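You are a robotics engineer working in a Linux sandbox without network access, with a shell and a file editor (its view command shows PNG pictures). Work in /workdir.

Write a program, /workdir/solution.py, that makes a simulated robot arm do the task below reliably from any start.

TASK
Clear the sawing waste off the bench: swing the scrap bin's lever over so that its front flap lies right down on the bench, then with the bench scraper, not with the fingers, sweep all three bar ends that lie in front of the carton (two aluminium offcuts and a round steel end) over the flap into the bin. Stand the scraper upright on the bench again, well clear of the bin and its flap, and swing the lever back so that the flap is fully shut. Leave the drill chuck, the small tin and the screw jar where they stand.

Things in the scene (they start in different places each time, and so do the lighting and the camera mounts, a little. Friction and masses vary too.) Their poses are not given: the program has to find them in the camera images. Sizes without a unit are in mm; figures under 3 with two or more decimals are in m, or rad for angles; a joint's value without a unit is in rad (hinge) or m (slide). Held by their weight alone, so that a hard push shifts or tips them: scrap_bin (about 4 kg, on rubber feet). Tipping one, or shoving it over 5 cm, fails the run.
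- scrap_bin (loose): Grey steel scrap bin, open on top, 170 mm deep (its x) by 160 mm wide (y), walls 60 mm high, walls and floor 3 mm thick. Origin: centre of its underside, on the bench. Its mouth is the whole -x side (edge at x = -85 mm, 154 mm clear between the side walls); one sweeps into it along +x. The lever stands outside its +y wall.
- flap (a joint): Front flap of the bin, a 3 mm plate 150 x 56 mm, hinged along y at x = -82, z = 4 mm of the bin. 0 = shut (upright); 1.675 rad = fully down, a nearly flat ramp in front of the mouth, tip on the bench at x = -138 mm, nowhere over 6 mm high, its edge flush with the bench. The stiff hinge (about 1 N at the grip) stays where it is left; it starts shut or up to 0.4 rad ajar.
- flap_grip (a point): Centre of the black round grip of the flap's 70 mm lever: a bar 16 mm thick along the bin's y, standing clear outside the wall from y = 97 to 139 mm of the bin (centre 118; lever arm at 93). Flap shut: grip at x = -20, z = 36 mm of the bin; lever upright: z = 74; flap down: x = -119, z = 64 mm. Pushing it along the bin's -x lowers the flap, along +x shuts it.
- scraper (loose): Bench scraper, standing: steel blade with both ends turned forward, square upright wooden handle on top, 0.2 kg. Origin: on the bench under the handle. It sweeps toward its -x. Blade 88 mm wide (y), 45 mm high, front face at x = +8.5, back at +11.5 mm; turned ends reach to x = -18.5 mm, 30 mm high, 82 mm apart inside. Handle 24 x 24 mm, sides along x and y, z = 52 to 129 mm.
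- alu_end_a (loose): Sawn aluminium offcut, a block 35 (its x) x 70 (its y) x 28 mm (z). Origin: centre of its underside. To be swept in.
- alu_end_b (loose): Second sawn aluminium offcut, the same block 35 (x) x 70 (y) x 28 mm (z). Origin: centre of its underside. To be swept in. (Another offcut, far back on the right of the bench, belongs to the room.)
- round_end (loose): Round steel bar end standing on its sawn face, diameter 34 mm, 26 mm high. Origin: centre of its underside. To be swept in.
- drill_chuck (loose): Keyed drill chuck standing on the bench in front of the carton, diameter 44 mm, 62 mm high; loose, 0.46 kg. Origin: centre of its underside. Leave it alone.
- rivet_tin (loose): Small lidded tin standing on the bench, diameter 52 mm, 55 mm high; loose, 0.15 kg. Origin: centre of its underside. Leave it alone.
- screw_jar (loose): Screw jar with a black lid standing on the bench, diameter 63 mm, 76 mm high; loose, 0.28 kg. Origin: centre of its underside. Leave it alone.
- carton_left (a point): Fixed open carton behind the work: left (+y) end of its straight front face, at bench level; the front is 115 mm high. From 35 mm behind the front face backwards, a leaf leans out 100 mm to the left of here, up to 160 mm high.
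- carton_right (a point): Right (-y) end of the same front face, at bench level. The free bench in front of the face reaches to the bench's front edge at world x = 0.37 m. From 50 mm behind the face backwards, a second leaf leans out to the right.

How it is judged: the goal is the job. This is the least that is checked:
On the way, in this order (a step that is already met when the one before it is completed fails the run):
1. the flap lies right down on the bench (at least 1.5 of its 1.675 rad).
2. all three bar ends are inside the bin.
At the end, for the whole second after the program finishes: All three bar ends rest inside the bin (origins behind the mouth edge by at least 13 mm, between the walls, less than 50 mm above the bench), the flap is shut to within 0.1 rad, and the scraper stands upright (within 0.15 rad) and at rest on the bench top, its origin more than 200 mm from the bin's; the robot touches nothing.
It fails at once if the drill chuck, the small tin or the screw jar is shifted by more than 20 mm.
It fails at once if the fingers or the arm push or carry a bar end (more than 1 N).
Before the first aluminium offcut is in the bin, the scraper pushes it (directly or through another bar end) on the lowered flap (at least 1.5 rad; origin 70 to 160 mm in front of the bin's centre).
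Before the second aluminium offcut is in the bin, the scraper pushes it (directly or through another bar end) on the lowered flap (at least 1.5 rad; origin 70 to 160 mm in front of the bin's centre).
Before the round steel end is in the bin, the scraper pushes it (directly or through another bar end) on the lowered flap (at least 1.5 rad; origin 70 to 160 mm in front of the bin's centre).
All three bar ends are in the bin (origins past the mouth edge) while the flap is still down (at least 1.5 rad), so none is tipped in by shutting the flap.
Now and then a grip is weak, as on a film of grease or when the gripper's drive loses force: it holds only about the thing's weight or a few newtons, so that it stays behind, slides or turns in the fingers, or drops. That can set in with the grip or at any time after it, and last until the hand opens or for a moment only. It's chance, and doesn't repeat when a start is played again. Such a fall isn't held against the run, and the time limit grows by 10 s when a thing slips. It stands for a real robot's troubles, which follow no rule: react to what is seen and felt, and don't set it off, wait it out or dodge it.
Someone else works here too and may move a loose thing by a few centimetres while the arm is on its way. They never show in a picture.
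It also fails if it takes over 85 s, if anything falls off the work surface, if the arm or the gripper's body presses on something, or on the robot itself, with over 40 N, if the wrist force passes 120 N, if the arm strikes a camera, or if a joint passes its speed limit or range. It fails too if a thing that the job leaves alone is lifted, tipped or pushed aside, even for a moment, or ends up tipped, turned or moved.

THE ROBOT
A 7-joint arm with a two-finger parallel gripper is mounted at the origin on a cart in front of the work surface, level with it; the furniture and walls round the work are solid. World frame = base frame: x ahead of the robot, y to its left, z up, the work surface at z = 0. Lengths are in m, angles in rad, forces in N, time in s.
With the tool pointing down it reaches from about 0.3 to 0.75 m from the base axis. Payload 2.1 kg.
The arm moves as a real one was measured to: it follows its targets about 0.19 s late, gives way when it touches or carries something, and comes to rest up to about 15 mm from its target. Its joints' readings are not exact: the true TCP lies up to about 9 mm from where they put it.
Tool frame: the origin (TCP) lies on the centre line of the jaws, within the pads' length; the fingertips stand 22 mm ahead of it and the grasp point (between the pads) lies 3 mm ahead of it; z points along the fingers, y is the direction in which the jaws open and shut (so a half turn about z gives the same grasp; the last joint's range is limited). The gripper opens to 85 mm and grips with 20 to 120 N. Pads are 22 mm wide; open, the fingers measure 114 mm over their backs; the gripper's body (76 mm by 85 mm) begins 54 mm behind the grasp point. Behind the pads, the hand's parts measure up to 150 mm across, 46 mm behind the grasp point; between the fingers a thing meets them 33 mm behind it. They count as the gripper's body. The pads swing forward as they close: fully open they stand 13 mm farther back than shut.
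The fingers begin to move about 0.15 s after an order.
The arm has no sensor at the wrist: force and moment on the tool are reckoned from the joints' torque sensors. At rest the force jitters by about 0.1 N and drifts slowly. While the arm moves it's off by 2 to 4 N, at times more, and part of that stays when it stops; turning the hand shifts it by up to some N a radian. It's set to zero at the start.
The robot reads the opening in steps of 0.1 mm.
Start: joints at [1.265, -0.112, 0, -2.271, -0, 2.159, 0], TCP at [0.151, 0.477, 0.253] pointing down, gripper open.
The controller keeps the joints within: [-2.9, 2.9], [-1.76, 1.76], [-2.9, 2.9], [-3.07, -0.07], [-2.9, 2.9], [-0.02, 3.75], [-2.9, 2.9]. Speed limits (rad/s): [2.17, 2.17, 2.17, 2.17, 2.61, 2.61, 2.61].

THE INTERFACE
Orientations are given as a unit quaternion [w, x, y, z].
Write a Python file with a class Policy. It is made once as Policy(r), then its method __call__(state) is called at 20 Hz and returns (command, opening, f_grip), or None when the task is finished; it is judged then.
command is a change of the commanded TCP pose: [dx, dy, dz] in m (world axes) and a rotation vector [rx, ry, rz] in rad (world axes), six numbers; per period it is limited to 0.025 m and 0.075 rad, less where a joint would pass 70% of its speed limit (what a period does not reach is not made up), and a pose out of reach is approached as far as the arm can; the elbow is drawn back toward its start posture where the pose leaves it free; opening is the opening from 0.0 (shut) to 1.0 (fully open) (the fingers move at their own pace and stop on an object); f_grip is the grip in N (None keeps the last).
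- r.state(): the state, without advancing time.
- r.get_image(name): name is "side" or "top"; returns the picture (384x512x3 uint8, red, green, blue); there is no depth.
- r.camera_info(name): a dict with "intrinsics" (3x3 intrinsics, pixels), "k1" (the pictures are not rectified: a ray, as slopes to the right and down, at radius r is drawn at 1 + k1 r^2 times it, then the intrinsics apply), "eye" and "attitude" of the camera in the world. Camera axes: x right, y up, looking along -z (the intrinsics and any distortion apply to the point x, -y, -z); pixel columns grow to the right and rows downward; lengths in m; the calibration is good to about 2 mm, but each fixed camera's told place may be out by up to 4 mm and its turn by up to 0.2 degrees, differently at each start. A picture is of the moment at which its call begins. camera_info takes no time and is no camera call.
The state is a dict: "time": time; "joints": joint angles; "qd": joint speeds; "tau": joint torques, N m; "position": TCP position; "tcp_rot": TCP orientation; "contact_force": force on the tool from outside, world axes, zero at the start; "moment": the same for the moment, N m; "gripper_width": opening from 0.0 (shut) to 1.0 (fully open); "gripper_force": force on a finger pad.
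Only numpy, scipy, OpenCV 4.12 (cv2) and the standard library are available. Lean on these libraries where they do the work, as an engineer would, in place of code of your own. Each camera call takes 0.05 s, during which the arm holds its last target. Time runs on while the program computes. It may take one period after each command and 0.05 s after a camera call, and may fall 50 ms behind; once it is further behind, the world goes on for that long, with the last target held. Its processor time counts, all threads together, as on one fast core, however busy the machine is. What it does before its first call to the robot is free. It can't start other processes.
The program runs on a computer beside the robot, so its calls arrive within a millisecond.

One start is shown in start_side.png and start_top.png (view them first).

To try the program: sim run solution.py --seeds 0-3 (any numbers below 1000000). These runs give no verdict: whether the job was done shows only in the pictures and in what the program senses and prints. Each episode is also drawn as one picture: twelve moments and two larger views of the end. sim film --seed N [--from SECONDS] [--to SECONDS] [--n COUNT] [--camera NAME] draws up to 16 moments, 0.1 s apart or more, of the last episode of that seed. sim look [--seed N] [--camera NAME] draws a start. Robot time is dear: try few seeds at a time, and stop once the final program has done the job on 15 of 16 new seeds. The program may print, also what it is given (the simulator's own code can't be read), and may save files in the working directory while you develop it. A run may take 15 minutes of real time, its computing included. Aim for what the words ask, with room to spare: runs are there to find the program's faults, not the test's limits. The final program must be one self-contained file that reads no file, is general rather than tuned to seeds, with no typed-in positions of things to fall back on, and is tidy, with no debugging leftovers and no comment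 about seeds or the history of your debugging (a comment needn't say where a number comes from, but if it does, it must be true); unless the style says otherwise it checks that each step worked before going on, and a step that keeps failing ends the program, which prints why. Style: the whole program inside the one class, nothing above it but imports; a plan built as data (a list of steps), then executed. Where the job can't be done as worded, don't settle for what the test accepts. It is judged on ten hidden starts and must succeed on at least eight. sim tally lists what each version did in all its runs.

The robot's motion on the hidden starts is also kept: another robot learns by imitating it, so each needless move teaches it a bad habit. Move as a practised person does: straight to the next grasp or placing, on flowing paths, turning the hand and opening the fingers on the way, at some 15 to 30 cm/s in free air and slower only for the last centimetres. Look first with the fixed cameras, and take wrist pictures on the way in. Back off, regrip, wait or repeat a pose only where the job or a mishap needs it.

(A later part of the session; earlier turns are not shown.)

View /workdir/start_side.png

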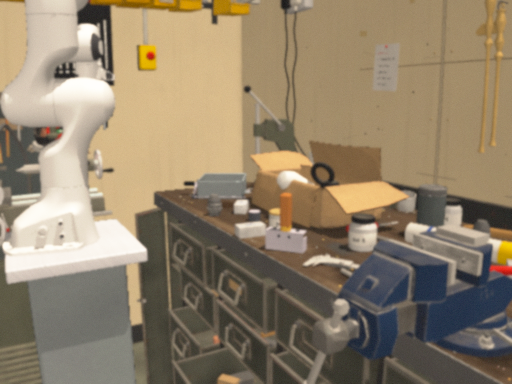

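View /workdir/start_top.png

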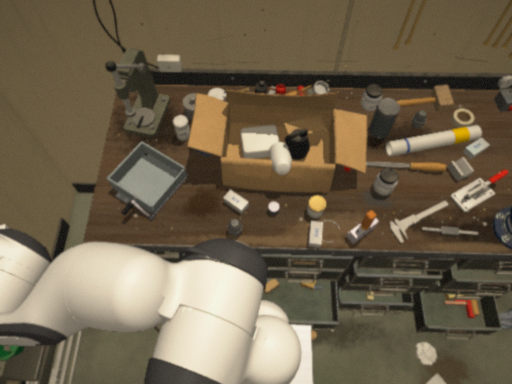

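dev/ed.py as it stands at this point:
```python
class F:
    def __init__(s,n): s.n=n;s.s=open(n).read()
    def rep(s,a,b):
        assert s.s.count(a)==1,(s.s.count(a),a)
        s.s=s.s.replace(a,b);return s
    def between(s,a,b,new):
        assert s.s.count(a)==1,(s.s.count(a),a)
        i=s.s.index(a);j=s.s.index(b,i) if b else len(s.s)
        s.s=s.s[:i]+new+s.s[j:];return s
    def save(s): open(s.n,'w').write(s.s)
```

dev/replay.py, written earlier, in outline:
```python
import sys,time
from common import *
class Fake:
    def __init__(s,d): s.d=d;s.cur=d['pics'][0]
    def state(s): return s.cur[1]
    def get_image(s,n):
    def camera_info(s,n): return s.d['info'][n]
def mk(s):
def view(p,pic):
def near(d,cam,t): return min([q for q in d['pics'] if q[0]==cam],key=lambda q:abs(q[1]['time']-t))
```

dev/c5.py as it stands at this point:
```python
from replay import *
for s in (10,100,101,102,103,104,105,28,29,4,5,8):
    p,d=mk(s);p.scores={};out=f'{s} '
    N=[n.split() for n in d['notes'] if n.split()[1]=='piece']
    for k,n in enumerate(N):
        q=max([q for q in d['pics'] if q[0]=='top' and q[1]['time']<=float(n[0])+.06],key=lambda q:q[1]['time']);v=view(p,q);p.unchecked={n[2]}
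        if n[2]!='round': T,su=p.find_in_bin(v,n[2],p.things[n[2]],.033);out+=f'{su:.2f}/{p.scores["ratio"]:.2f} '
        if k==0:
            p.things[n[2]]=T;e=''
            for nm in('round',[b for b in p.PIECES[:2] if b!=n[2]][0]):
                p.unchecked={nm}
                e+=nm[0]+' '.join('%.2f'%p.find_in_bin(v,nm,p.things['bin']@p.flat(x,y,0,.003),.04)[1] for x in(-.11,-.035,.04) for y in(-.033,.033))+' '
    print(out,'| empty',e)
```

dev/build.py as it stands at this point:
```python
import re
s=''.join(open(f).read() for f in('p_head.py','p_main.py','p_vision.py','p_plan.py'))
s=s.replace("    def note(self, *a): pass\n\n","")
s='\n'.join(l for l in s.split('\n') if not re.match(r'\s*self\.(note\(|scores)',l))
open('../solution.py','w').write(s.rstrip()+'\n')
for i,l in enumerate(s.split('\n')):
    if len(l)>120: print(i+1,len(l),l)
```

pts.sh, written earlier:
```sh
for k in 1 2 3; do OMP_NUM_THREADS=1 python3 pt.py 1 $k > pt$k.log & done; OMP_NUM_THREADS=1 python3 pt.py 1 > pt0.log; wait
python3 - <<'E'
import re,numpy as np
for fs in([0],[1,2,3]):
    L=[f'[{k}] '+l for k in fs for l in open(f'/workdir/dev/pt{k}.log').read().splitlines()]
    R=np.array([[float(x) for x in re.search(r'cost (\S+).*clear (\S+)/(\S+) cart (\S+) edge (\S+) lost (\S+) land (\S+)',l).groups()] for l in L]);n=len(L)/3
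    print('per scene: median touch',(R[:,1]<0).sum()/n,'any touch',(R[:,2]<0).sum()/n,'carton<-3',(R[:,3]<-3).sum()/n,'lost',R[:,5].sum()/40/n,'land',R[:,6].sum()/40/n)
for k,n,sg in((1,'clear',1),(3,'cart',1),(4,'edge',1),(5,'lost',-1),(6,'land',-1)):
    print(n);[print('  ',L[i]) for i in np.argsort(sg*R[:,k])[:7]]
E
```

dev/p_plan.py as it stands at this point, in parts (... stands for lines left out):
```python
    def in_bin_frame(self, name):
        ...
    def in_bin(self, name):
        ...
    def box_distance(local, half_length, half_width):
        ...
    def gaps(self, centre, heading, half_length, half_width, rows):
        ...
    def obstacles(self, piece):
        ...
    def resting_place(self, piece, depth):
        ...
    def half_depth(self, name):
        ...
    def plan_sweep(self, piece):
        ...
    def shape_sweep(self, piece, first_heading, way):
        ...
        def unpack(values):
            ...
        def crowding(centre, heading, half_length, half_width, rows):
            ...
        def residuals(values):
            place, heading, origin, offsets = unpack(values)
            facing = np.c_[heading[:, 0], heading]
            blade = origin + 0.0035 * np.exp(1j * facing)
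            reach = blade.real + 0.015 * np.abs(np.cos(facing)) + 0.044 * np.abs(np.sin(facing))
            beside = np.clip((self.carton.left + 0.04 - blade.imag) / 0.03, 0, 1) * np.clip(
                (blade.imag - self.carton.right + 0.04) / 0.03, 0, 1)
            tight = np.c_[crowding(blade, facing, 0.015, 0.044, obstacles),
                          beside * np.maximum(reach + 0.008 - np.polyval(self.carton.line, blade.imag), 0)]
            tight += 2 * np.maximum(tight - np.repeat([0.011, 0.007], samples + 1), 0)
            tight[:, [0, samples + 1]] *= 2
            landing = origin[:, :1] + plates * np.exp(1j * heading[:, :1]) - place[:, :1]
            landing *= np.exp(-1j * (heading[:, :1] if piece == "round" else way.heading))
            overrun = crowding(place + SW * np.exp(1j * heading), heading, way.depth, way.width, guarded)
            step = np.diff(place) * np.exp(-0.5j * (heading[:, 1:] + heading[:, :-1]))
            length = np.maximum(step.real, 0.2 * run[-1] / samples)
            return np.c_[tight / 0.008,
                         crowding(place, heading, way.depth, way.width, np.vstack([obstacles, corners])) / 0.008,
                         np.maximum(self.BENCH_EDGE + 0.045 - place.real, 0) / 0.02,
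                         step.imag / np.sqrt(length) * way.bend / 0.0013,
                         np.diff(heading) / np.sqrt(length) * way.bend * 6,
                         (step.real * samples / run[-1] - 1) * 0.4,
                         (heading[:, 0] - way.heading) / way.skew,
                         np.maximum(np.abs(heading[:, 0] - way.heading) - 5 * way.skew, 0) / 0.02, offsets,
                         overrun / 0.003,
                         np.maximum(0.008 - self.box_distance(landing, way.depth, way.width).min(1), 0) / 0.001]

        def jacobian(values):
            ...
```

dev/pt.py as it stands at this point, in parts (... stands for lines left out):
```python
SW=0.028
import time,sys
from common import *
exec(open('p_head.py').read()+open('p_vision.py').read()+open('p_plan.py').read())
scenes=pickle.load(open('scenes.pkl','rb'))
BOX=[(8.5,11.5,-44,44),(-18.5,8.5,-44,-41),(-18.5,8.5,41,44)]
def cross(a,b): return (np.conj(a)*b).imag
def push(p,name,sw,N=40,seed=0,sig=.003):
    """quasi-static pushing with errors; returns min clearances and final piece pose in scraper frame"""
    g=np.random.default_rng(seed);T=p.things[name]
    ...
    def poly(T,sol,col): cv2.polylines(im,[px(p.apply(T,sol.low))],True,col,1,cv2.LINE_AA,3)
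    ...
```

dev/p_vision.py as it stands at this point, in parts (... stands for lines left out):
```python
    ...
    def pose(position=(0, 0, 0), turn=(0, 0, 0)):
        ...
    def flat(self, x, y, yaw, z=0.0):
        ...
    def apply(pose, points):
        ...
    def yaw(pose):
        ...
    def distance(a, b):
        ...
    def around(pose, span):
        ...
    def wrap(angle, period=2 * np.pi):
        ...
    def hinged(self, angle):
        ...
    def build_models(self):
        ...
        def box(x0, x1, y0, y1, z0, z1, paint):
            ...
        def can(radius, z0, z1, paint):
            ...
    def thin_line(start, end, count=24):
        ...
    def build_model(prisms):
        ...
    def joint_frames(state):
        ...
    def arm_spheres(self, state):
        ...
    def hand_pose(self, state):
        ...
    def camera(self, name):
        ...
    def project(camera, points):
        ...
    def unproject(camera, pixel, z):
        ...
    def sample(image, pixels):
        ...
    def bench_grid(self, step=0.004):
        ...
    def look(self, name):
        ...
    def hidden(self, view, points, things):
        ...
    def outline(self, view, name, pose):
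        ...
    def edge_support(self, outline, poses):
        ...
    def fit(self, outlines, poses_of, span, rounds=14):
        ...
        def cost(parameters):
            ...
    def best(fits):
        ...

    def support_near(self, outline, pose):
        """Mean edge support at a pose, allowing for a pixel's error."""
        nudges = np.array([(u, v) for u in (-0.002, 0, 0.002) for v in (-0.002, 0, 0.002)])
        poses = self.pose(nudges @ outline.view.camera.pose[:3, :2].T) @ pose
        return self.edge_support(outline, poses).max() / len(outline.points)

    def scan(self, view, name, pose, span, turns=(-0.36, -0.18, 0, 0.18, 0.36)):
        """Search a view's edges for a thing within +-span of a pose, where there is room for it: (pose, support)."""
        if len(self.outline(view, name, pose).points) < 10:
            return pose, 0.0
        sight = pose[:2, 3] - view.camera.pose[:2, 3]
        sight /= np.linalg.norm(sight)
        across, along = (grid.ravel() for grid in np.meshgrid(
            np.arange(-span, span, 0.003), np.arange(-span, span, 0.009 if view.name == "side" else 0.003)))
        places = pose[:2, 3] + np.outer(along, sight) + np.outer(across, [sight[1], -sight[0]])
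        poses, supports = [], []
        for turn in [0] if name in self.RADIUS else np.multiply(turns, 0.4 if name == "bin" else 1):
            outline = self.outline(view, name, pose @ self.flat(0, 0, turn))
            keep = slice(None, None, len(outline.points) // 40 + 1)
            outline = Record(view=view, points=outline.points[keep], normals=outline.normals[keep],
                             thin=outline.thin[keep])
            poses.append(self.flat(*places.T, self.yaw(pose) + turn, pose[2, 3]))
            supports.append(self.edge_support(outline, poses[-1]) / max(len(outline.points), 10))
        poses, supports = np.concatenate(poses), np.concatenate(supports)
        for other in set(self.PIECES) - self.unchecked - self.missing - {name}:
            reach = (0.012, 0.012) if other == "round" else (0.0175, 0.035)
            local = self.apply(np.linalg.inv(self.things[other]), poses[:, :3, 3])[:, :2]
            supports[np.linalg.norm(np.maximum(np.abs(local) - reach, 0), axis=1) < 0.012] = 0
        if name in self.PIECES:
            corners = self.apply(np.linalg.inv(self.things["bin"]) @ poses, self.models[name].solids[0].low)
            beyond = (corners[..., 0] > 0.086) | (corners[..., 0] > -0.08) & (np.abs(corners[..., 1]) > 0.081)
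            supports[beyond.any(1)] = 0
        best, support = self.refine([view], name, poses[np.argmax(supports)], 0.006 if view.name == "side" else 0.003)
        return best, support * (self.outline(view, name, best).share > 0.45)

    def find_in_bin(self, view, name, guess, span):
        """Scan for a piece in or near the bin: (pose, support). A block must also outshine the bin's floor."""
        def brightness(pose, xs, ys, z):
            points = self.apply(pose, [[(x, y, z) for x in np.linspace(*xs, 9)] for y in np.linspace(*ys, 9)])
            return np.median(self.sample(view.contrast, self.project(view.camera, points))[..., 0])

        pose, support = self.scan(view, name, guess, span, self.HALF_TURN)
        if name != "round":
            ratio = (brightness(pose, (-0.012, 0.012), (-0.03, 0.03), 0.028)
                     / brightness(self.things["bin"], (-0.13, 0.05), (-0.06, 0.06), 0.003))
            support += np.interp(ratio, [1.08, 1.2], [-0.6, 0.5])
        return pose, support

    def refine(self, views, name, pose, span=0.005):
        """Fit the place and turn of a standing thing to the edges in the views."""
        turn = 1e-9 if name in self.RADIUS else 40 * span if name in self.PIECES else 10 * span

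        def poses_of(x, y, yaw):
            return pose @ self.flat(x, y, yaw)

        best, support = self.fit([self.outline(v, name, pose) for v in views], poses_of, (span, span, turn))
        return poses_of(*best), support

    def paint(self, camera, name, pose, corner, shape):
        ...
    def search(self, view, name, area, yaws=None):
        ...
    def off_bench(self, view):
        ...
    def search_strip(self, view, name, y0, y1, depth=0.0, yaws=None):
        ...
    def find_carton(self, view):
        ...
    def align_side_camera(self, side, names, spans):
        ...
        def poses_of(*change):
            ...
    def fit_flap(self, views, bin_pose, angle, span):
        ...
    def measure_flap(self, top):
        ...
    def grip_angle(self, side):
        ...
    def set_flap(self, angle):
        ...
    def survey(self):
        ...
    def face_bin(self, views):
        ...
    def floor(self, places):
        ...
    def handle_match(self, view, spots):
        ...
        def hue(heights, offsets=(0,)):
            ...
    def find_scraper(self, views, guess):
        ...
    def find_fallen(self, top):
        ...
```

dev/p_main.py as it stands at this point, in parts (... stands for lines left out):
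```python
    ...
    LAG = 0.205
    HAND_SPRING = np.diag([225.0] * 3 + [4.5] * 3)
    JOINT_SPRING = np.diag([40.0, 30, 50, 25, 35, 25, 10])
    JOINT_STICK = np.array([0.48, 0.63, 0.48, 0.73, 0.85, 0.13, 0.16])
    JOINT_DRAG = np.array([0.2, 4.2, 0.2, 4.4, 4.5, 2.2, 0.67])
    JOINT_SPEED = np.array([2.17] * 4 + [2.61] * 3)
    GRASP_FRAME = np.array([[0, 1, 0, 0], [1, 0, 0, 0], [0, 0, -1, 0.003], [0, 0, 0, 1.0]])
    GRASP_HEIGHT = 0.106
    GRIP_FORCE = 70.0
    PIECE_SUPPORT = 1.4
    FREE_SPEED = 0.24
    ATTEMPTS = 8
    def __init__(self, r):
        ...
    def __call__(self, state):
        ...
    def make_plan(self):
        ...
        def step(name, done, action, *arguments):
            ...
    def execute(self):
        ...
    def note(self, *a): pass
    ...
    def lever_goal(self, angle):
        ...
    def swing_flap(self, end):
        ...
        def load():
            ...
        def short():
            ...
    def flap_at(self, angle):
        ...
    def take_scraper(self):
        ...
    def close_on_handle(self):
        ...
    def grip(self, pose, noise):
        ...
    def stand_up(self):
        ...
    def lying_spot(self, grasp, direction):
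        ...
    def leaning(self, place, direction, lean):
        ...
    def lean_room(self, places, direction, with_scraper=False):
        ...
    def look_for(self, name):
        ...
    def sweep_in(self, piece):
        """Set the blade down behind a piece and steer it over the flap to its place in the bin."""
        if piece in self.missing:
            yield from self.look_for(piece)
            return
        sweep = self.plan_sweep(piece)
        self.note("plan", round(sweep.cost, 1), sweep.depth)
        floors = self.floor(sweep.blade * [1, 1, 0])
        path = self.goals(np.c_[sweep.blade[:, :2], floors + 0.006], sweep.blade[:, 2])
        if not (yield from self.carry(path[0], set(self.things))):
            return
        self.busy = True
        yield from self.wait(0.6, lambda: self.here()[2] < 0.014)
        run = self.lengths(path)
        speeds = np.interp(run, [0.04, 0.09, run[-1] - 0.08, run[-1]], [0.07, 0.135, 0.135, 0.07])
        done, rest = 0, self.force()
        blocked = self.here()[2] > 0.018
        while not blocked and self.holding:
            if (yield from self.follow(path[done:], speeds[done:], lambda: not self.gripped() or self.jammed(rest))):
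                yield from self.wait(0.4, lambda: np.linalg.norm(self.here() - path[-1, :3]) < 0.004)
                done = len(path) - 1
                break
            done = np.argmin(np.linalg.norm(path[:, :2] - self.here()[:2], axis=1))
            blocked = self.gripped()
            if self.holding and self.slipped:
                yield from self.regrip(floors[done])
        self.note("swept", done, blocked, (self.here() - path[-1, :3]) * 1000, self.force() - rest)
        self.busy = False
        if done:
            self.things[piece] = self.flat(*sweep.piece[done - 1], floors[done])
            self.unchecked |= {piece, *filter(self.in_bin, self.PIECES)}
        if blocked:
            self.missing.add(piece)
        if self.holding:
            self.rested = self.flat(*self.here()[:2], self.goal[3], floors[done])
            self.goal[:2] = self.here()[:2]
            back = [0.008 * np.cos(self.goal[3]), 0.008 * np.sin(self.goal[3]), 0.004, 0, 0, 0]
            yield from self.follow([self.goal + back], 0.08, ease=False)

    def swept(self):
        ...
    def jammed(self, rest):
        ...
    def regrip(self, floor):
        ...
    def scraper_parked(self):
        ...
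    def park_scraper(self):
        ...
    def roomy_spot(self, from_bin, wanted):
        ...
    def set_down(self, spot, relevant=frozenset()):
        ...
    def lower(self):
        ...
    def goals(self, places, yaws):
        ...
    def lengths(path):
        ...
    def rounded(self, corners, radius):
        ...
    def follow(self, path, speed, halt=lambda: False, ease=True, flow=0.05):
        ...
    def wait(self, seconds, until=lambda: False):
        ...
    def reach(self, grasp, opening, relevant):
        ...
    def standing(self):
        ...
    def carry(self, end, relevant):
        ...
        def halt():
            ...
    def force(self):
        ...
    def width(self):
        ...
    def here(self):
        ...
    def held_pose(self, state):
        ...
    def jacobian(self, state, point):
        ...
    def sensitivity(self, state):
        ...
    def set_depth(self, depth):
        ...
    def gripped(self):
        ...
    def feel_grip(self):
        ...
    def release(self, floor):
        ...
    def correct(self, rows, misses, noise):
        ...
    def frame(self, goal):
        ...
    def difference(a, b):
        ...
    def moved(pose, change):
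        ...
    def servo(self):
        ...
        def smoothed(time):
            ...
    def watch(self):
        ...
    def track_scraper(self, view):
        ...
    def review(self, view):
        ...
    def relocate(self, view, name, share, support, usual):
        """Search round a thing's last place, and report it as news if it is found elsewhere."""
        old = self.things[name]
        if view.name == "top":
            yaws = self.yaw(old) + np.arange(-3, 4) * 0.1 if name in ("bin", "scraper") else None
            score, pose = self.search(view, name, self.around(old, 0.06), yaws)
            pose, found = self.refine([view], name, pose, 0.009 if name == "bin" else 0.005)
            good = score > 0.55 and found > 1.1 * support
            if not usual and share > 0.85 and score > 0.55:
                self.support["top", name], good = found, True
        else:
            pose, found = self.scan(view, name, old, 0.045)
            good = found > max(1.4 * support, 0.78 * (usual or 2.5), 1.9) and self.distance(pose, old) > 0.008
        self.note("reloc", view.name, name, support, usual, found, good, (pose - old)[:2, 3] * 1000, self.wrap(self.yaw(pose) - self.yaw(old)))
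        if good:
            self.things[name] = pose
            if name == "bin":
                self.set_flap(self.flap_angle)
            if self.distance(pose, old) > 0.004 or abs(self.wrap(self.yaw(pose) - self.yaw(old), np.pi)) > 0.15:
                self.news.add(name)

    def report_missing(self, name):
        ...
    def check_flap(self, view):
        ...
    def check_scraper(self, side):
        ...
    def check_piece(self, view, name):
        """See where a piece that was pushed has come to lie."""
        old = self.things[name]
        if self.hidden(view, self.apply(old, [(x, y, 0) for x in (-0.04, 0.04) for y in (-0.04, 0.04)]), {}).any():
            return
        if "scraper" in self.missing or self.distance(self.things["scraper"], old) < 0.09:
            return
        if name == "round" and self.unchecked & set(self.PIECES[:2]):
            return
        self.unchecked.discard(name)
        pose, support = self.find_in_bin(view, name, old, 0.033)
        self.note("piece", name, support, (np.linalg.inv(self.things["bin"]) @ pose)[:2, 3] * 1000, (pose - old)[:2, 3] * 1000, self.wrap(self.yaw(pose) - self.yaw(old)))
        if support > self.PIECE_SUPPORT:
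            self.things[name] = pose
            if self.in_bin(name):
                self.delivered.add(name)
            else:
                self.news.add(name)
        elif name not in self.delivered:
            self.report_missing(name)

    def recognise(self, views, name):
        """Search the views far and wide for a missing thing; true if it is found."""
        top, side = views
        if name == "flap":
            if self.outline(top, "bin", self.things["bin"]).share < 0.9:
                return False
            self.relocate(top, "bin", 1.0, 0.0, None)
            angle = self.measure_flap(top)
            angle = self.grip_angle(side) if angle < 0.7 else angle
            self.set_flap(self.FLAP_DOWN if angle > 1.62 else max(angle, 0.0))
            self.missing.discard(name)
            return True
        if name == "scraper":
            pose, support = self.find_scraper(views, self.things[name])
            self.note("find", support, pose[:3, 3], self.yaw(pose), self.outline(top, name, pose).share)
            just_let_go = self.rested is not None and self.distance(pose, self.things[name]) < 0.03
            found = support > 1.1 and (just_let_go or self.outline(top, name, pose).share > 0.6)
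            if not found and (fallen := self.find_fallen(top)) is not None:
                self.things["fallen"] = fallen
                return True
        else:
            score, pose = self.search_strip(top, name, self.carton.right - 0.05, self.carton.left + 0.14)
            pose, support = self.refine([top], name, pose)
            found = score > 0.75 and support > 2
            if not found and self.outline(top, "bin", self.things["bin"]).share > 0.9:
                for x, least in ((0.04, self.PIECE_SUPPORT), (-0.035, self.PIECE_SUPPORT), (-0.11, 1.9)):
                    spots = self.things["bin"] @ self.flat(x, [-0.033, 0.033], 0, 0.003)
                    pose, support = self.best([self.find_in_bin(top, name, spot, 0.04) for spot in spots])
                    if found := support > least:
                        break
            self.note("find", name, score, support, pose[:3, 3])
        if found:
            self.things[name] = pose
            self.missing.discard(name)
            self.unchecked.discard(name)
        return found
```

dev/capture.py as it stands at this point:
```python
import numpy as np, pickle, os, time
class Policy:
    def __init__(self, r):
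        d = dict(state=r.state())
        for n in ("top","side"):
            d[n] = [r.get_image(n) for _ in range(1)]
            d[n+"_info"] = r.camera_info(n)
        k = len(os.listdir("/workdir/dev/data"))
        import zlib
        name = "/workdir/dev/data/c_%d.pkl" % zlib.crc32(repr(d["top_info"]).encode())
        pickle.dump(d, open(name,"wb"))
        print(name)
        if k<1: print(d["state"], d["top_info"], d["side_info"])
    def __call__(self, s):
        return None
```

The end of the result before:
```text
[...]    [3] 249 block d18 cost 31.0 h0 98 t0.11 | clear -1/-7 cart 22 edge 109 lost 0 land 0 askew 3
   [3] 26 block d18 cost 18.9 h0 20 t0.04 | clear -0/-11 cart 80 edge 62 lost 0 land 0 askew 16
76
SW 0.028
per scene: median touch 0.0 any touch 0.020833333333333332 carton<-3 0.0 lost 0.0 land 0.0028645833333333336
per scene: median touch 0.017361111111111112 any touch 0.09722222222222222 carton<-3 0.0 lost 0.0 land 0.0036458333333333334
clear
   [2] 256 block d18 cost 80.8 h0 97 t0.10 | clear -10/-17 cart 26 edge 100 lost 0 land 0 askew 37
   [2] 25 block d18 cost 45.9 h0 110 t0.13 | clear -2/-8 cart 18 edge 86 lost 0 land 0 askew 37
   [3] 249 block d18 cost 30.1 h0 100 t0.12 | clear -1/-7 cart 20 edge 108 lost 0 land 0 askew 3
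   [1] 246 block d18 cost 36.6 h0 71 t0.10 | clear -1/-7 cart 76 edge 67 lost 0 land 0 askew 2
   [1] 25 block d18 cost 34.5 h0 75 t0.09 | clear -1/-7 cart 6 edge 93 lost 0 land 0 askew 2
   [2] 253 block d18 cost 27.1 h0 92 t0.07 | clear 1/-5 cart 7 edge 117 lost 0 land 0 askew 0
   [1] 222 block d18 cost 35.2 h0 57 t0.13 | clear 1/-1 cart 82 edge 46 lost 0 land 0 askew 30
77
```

```bash
cd /workdir/dev && sed -i '/^SW=/d' pt.py; python3 - <<'E'
from ed import F
F('p_plan.py').rep('''            overrun = crowding(place + SW *''','''            # A piece turns later than the blade does, so it needs room straight ahead too.
            overrun = crowding(place + 0.028 *''').save()
F('p_vision.py').between('''    def find_in_bin(self''','''    def refine(self''','''    def find_in_bin(self, view, name, guess, span):
        """Scan for a piece in or near the bin, whose top outshines the floor and the shadows: (pose, support)."""
        def brightness(poses, points):
            return np.median(self.sample(view.contrast, self.project(view.camera, self.apply(poses, points)))[..., 0], 1)

        floor = brightness(self.things["bin"][None], [(x, y, 0.003) for x in np.linspace(-0.13, 0.05, 9)
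                                                      for y in np.linspace(-0.06, 0.06, 9)])
        lid = [(x, y * (1 if name == "round" else 3), 0.027) for x in (-0.009, 0.009) for y in (-0.009, 0, 0.009)]

        def merit(poses):
            rise = [0.7, 0.95] if name == "round" else [1.0, 1.2]
            return np.interp(brightness(poses, lid) / floor, rise, [-0.8, 0.2 if name == "round" else 0.5])

        pose, support = self.scan(view, name, guess, span, self.HALF_TURN, merit)
        return pose, support + merit(pose[None])[0]

''').rep("turns=(-0.36, -0.18, 0, 0.18, 0.36)):","turns=(-0.36, -0.18, 0, 0.18, 0.36), merit=lambda poses: 0):").rep('''        poses, supports = np.concatenate(poses), np.concatenate(supports)
''','''        poses = np.concatenate(poses)
        supports = np.concatenate(supports) + merit(poses)
''').rep("< 0.012] = 0","< 0.012] = -np.inf").rep("supports[beyond.any(1)] = 0","supports[beyond.any(1)] = -np.inf").save()
F('p_main.py').rep('''        if good:
            self.things[name] = pose
''','''        if good:
            self.things[name] = pose
            if view.name == "side":  # it sees depth poorly: have the top view measure afresh
                self.support.pop(("top", name), None)
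''').rep("yield from self.wait(0.6, lambda: self.here()[2] < 0.014)","yield from self.wait(0.6, lambda: self.here()[2] < 0.014 or self.force()[2] > 15)").save()
E
bash pts.sh | head -2; cp pt0.log pt0new.log; cp p_plan.py p_plan_new.py; cp p_plan_old.py p_plan.py; OMP_NUM_THREADS=1 python3 pt.py 1 > pt0old.log; cp p_plan_new.py p_plan.py
python3 - <<'E'
import re,numpy as np
for f in('pt0old.log','pt0new.log'):
    L=open('/workdir/dev/'+f).read().splitlines()
    R=np.array([[float(x) for x in re.search(r' t(\S+) .*clear (\S+)/(\S+) cart (\S+) edge (\S+)',l).groups()] for l in L]);print(np.percentile(R,[0,2,10,50,90,100],axis=0).T.round(2), np.mean([int(l.split()[-1])>20 for l in L if 'block' in l]))
E
cat > c5.py <<'E'
from replay import *
for s in (301,10,15,101,102,103,104,105,28,29,4,5,8):
    p,d=mk(s);p.scores={};out=f'{s} '
    N=[n.split() for n in d['notes'] if n.split()[1]=='piece']
    for k,n in enumerate(N):
        q=max([q for q in d['pics'] if q[0]=='top' and q[1]['time']<=float(n[0])+.06],key=lambda q:q[1]['time']);v=view(p,q)
        p.unchecked={m[2] for m in N[k:] if float(m[0])-float(n[0])<1}
        if k and float(n[0])-float(N[k-1][0])<1: p.things=keep
        elif k:
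            for m in N[:k]: p.things[m[2]]=keep[m[2]]
        t0=time.time();T,su=p.find_in_bin(v,n[2],p.things[n[2]],.033);dt=time.time()-t0;p.things[n[2]]=T;keep=dict(p.things);out+=f'{n[2][0]}{su:.1f}{(p.in_bin_frame(n[2])[:2]*1e3).round().astype(int)} '
        if k==0:
            e=''
            for nm in('round',[b for b in p.PIECES[:2] if b!=n[2]][0]):
                p.unchecked={nm}
                e+=nm[0]+' '.join('%.1f'%p.find_in_bin(v,nm,p.things['bin']@p.flat(x,y,0,.003),.04)[1] for x in(-.11,-.035,.04) for y in(-.033,.033))+' '
    print(out,'| empty',e,round(dt,2))
E
python3 c5.py
```

```text
per scene: median touch 0.0 any touch 0.020833333333333332 carton<-3 0.0 lost 0.0 land 0.0028645833333333336
per scene: median touch 0.017361111111111112 any touch 0.09722222222222222 carton<-3 0.0 lost 0.0 land 0.0036458333333333334
[[ 2.00e-02  2.00e-02  3.00e-02  4.00e-02  9.00e-02  1.30e-01]
 [ 5.00e+00  1.10e+01  1.40e+01  2.05e+01  2.40e+01  2.60e+01]
 [-4.00e+00  4.00e+00  8.00e+00  1.50e+01  1.80e+01  2.10e+01]
 [-1.00e+00  1.74e+00  4.00e+00  1.50e+01  9.40e+01  1.02e+02]
 [ 1.90e+01  2.50e+01  3.10e+01  4.50e+01  1.19e+02  1.39e+02]] 0.041666666666666664
[[ 2.000e-02  3.000e-02  3.000e-02  5.000e-02  1.100e-01  1.900e-01]
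 [ 5.000e+00  1.074e+01  1.400e+01  2.100e+01  2.400e+01  2.600e+01]
 [-5.000e+00  2.000e+00  8.000e+00  1.500e+01  1.800e+01  2.100e+01]
 [-1.000e+00  2.740e+00  4.000e+00  1.500e+01  9.400e+01  1.020e+02]
 [ 2.300e+01  2.548e+01  3.100e+01  4.500e+01  1.203e+02  1.400e+02]] 0.026041666666666668
301 b1.8[ 46 -12] b2.2[26  2] r1.8[ 8 55] b2.1[ 49 -12] b2.2[-3 -2] r1.3[10 50]  | empty r1.0 1.7 1.0 0.7 0.2 1.0 b-0.8 0.6 0.7 0.6 0.6 0.4  0.02
10 b2.0[ 37 -13] b2.1[ 36 -13] r2.0[-23  25] b1.9[ 38 -13] b1.9[-20 -13] r2.3[-23  25]  | empty r0.6 1.6 0.8 0.8 1.0 0.6 b0.5 0.8 -0.4 -0.1 0.2 0.2  0.02
15 b2.7[ 38 -16] b2.7[ 39 -16] r2.6[-23  14] b2.3[ 39 -17] b2.4[-32 -16] r2.6[-16  15]  | empty r-0.8 1.8 1.0 0.9 1.1 0.9 b-0.8 0.7 0.5 0.3 0.4 0.6  0.02
101 b3.1[54 15] b2.8[55 15] r2.7[15  5] b2.7[55 15] b2.8[-34  23] r2.3[18  4]  | empty r-0.8 1.9 0.7 0.7 1.1 0.6 b-0.8 0.9 -0.4 0.2 0.6 -0.3  0.02
102 b2.6[51 18] b2.5[53 17] r2.4[ 13 -18] b2.6[52 17] b2.2[-27  17] r2.4[ 15 -20]  | empty r0.2 1.7 1.0 0.6 1.1 1.3 b0.3 1.1 0.1 -0.1 0.1 0.0  0.02
103 b3.4[53 17] b3.2[54 17] r2.7[ 14 -14] b3.2[54 17] b3.0[-28  19] r2.5[ 14 -14]  | empty r0.2 1.9 1.4 0.7 1.1 0.5 b-0.8 0.9 0.8 0.3 0.6 0.3  0.02
104 b2.6[ 54 -10] b2.6[ 54 -13] r2.2[14 18] b2.5[ 54 -13] b2.1[-31 -13] r2.1[13 17]  | empty r-0.8 1.7 1.1 0.8 0.9 0.7 b-0.8 1.2 0.1 -0.1 -0.0 -0.1  0.01
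105 b3.6[ 55 -17] b3.4[ 55 -17] r2.8[14 14] b3.4[ 56 -17] b3.2[-27 -12] r2.5[15 14]  | empty r1.9 2.0 1.3 0.5 1.3 0.8 b1.0 1.6 0.3 -0.0 0.3 -0.2  0.02
28 b2.7[36  9] b2.7[36  9] r2.7[-23  12] b2.7[37  8] r2.0[-12  11] b2.7[-51  -5]  | empty r1.6 1.9 -0.4 0.6 1.4 0.6 b1.1 1.7 0.0 -0.4 0.2 0.1  0.08
29 b2.1[ 36 -16] b2.3[ 37 -16] r2.7[-22  14] b2.1[ 36 -18] r2.2[-12  15] b2.2[-49 -14]  | empty r1.5 1.6 1.0 0.6 0.5 0.7 b0.6 0.9 0.1 -0.1 0.3 0.1  0.08
4 b3.2[ 34 -10] b3.0[ 36 -10] r2.6[-24  15] b2.9[ 40 -13] r2.0[-23  30] b2.5[-24   8]  | empty r1.9 1.9 1.2 0.5 1.3 0.9 b0.9 1.3 0.3 -0.6 0.5 0.5  0.05
5 b3.4[ 54 -20] b3.5[ 53 -20] r2.6[11 20] b3.5[ 53 -20] r2.4[-29   6] b2.4[-28 -33]  | empty r-0.8 1.8 0.2 0.5 1.2 0.8 b-0.8 1.2 0.1 0.4 0.1 -0.2  0.07
8 b3.3[ 51 -16] r3.1[12 13] b3.3[ 51 -17] b3.2[ 51 -17] r2.2[-15   1] b2.4[-28 -26]  | empty r-0.8 1.8 0.2 0.7 1.0 0.8 b-0.8 0.6 -0.1 0.4 0.2 0.6  0.08
```

```bash
cd /workdir/dev && python3 - <<'E'
from ed import F
F('p_vision.py').between('''    def find_in_bin(self''','''    def refine(self''','''    def find_in_bin(self, view, name, guess, trust):
        """Scan for a piece in or near the bin, where its top is brighter than the shadows (a block's, than the floor).
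        `trust` weighs the distance from the guess. Gives the pose and its support."""
        def brightness(poses, xs, ys, z):
            points = self.apply(poses, [(x, y, z) for x in xs for y in ys])
            return np.median(self.sample(view.contrast, self.project(view.camera, points))[..., 0], 1)

        floor = brightness(self.things["bin"][None], np.linspace(-0.13, 0.05, 9), np.linspace(-0.06, 0.06, 9), 0.003)
        length, ratios, bonus = (0.009, [0.7, 0.95], 0.2) if name == "round" else (0.027, [1.0, 1.2], 0.5)

        def shine(poses):
            top = brightness(poses, (-0.009, 0.009), (-length, 0, length), 0.027)
            return np.interp(top / floor, ratios, [-0.8, bonus])

        def merit(poses):
            change = np.linalg.inv(guess) @ poses
            return shine(poses) - trust * (np.linalg.norm(change[:, :2, 3], axis=1) + 0.025 * np.abs(change[:, 1, 0]))

        pose, support = self.scan(view, name, guess, 0.036, self.HALF_TURN, merit)
        return pose, support + shine(pose[None])[0]

''').save()
F('p_main.py').rep("self.find_in_bin(view, name, old, 0.033)","self.find_in_bin(view, name, old, 16)").rep("self.find_in_bin(top, name, spot, 0.04)","self.find_in_bin(top, name, spot, 0)").save()
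E
sed -i 's/,\.033)/,16)/; s/,\.04)\[1\]/,0)[1]/' c5.py; python3 c5.py | cut -d'|' -f1
```

```text
301 b1.9[ 52 -11] b1.9[ 52 -13] r3.0[11 14] b2.1[ 49 -12] b1.9[-28 -20] r3.1[12 15]  
10 b2.0[ 37 -13] b2.1[ 36 -13] r2.0[-23  25] b1.9[ 38 -13] b2.0[-31 -12] r2.3[-23  25]  
15 b2.7[ 38 -16] b2.7[ 39 -16] r2.6[-23  14] b2.3[ 39 -17] b2.4[-32 -16] r2.6[-16  15]  
101 b3.1[54 15] b2.8[55 15] r2.7[15  5] b2.7[55 15] b2.8[-34  23] r2.3[18  4]  
102 b2.6[51 18] b2.5[54 17] r2.4[ 13 -18] b2.6[51 17] b2.2[-27  17] r2.4[ 15 -20]  
103 b3.4[53 17] b3.2[54 17] r2.7[ 14 -14] b3.2[54 17] b3.0[-28  19] r2.5[ 14 -14]  
104 b2.6[ 54 -10] b2.6[ 54 -13] r2.2[14 18] b2.5[ 54 -13] b2.1[-31 -13] r2.1[13 17]  
105 b3.6[ 55 -17] b3.4[ 56 -17] r2.8[14 14] b3.4[ 56 -17] b3.2[-27 -12] r2.5[15 14]  
28 b2.7[36  9] b2.7[36  9] r2.7[-23  12] b2.7[37  8] r2.0[-12  11] b2.8[-51  -5]  
29 b2.1[ 36 -16] b2.3[ 37 -16] r2.7[-22  14] b2.1[ 36 -18] r2.2[-12  15] b2.2[-49 -14]  
4 b3.2[ 34 -10] b3.0[ 36 -10] r2.6[-24  15] b2.9[ 40 -13] r2.0[-23  30] b2.5[-24   8]  
5 b3.4[ 53 -20] b3.5[ 53 -20] r2.6[11 20] b3.5[ 53 -20] r2.3[12 21] b3.2[-28 -11]  
8 b3.3[ 51 -16] r3.1[12 13] b3.3[ 51 -17] b3.2[ 51 -17] r2.8[13 13] b3.1[-28 -14]
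```

```bash
cd /workdir/dev && python3 build.py; python3 -m pyflakes ../solution.py; cat > fin.py <<'E'
import sys,re,subprocess,cv2,numpy as np,glob,os
log=open('/workdir/dev/fin.log').read();rows=[]
for s in sys.argv[1:]:
    T=float(re.findall(rf'seed {s}: \w+.*?\(([\d.]+) s',log)[-1]);im=cv2.imread(re.findall(rf'seed {s} drawn, picture: (\S+)',log)[-1])
    o=subprocess.run(f'sim film --seed {s} --from {T-8.6:.1f} --to {T-7.2:.1f} --n 2 --camera top',shell=True,capture_output=True,text=True,cwd='/workdir').stdout
    f=cv2.imread(o.split()[-1]);h,w=f.shape[:2];tw=h*4//3 if w>h*2 else w;th=tw*3//4
    a=f[:th,tw:2*tw] if w>=2*tw else f[:th,:tw];k=tw/600
    a=cv2.resize(a[int(130*k):int(290*k),int(90*k):int(330*k)],(450,300),interpolation=cv2.INTER_CUBIC)
    b=cv2.resize(im[675+140:675+300,230:510],(525,300),interpolation=cv2.INTER_CUBIC);c=cv2.resize(im[675+170:675+300,790:1080],(670,300),interpolation=cv2.INTER_CUBIC)
    r=np.clip(np.hstack([a,b,c])*1.35,0,255).astype(np.uint8);cv2.putText(r,s,(5,25),0,.8,(0,255,255),2);rows.append(r)
cv2.imwrite('/workdir/pics/z1.png',np.vstack(rows))
E
cd ..; sim run solution.py --seeds 301,304-307 | tee dev/fin.log | grep -v drawn; python3 dev/fin.py 301 304 305 306 307; sim tally | tail -1
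```

View /workdir/pics/z1.png

```text
seed 301: ran (47.52 s, 0.72 s of it while the program computed)
  peaks (forces smoothed over 0.04 s; joint_speed as a share of its limit): {'wrist_N': 10.81, 'joint_speed': 0.53}; upsets: ['alu_end_a was moved 23 mm at 4.6 s']
seed 304: ran (46.33 s, 0.53 s of it while the program computed)
  peaks (forces smoothed over 0.04 s; joint_speed as a share of its limit): {'wrist_N': 11.8, 'joint_speed': 0.46}
seed 305: ran (49.42 s, 0.42 s of it while the program computed)
  peaks (forces smoothed over 0.04 s; joint_speed as a share of its limit): {'wrist_N': 11.71, 'joint_speed': 0.54}; upsets: ['alu_end_a was moved 32 mm at 4.5 s']
seed 306: ran (44.77 s, 0.47 s of it while the program computed)
  peaks (forces smoothed over 0.04 s; joint_speed as a share of its limit): {'wrist_N': 11.82, 'joint_speed': 0.34}; upsets: ['alu_end_a was moved 31 mm at 2.9 s']
seed 307: ran (45.46 s, 0.51 s of it while the program computed)
  peaks (forces smoothed over 0.04 s; joint_speed as a share of its limit): {'wrist_N': 10.01, 'joint_speed': 0.4}
5 run
version 20, solution.py as it stands: 5 runs, on seeds 301,304-307; peak wrist force 12 N, highest fall 0 mm, largest shift of a thing to be left alone 0 mm
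```

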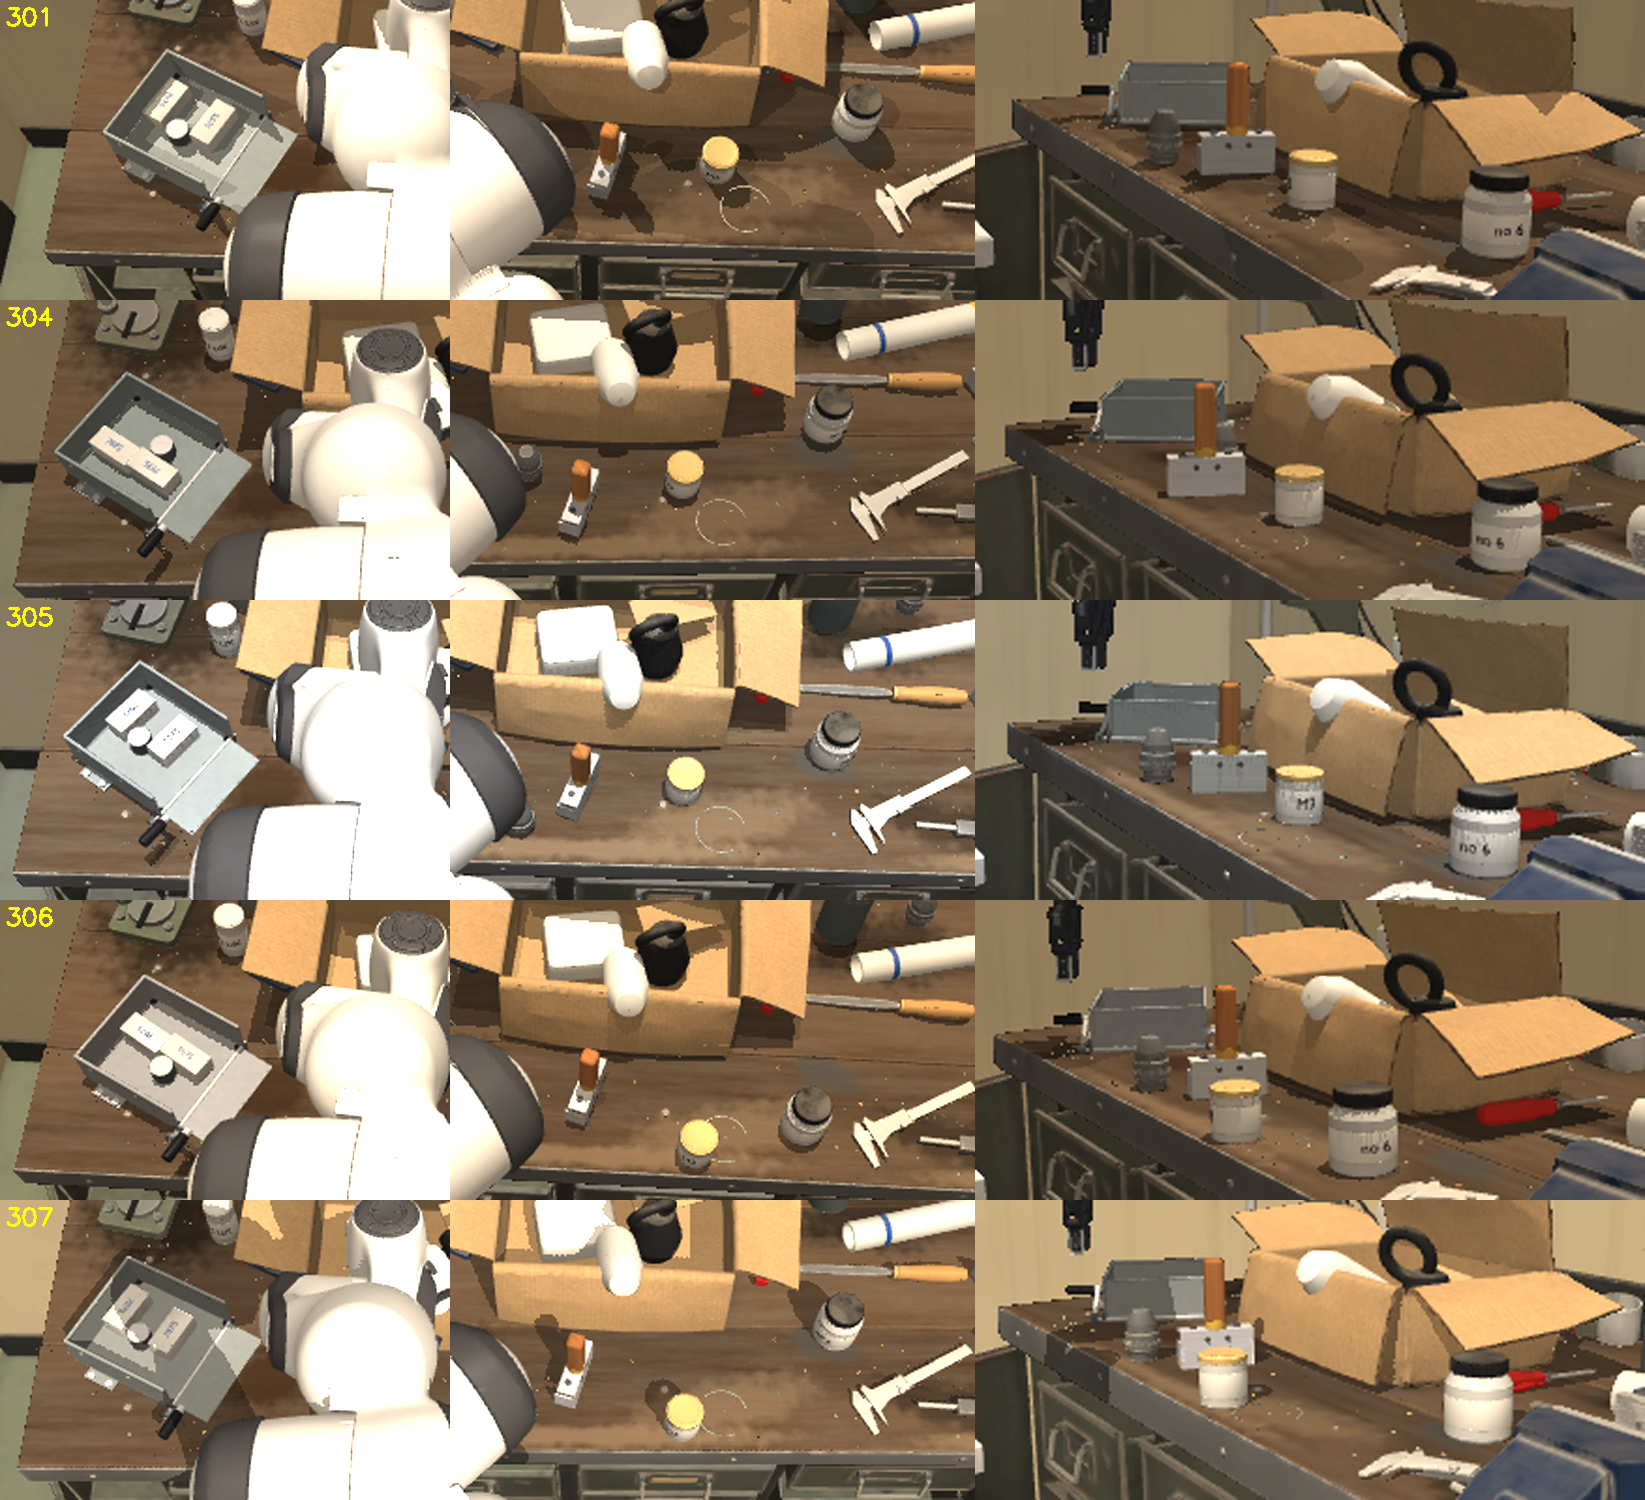

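```bash
cd /workdir; sim run solution.py --seeds 308-313 | tee dev/fin.log | grep -v drawn; python3 dev/fin.py 308 309 310 311 312 313; sim tally | tail -1
```

View /workdir/pics/z1.png

```text
seed 308: ran (48.24 s, 0.69 s of it while the program computed)
  peaks (forces smoothed over 0.04 s; joint_speed as a share of its limit): {'wrist_N': 12.15, 'joint_speed': 0.44}; upsets: ['alu_end_a was moved 21 mm at 4.8 s']
seed 309: ran (48.32 s, 0.72 s of it while the program computed)
  peaks (forces smoothed over 0.04 s; joint_speed as a share of its limit): {'wrist_N': 10.64, 'joint_speed': 0.5}
seed 310: ran (48.87 s, 0.82 s of it while the program computed)
  peaks (forces smoothed over 0.04 s; joint_speed as a share of its limit): {'wrist_N': 11.01, 'joint_speed': 0.36}
seed 311: ran (46.33 s, 0.68 s of it while the program computed)
  peaks (forces smoothed over 0.04 s; joint_speed as a share of its limit): {'wrist_N': 11.7, 'joint_speed': 0.42}
seed 312: ran (50.07 s, 0.57 s of it while the program computed)
  peaks (forces smoothed over 0.04 s; joint_speed as a share of its limit): {'wrist_N': 12.14, 'joint_speed': 0.39}; upsets: ['alu_end_a was moved 31 mm at 7.4 s']
seed 313: ran (45.72 s, 0.57 s of it while the program computed)
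  peaks (forces smoothed over 0.04 s; joint_speed as a share of its limit): {'wrist_N': 11.39, 'joint_speed': 0.51}; upsets: ['alu_end_a was moved 16 mm at 4.9 s']
6 run
version 20, solution.py as it stands: 11 runs, on seeds 301,304-313; peak wrist force 12 N, highest fall 0 mm, largest shift of a thing to be left alone 0 mm
```

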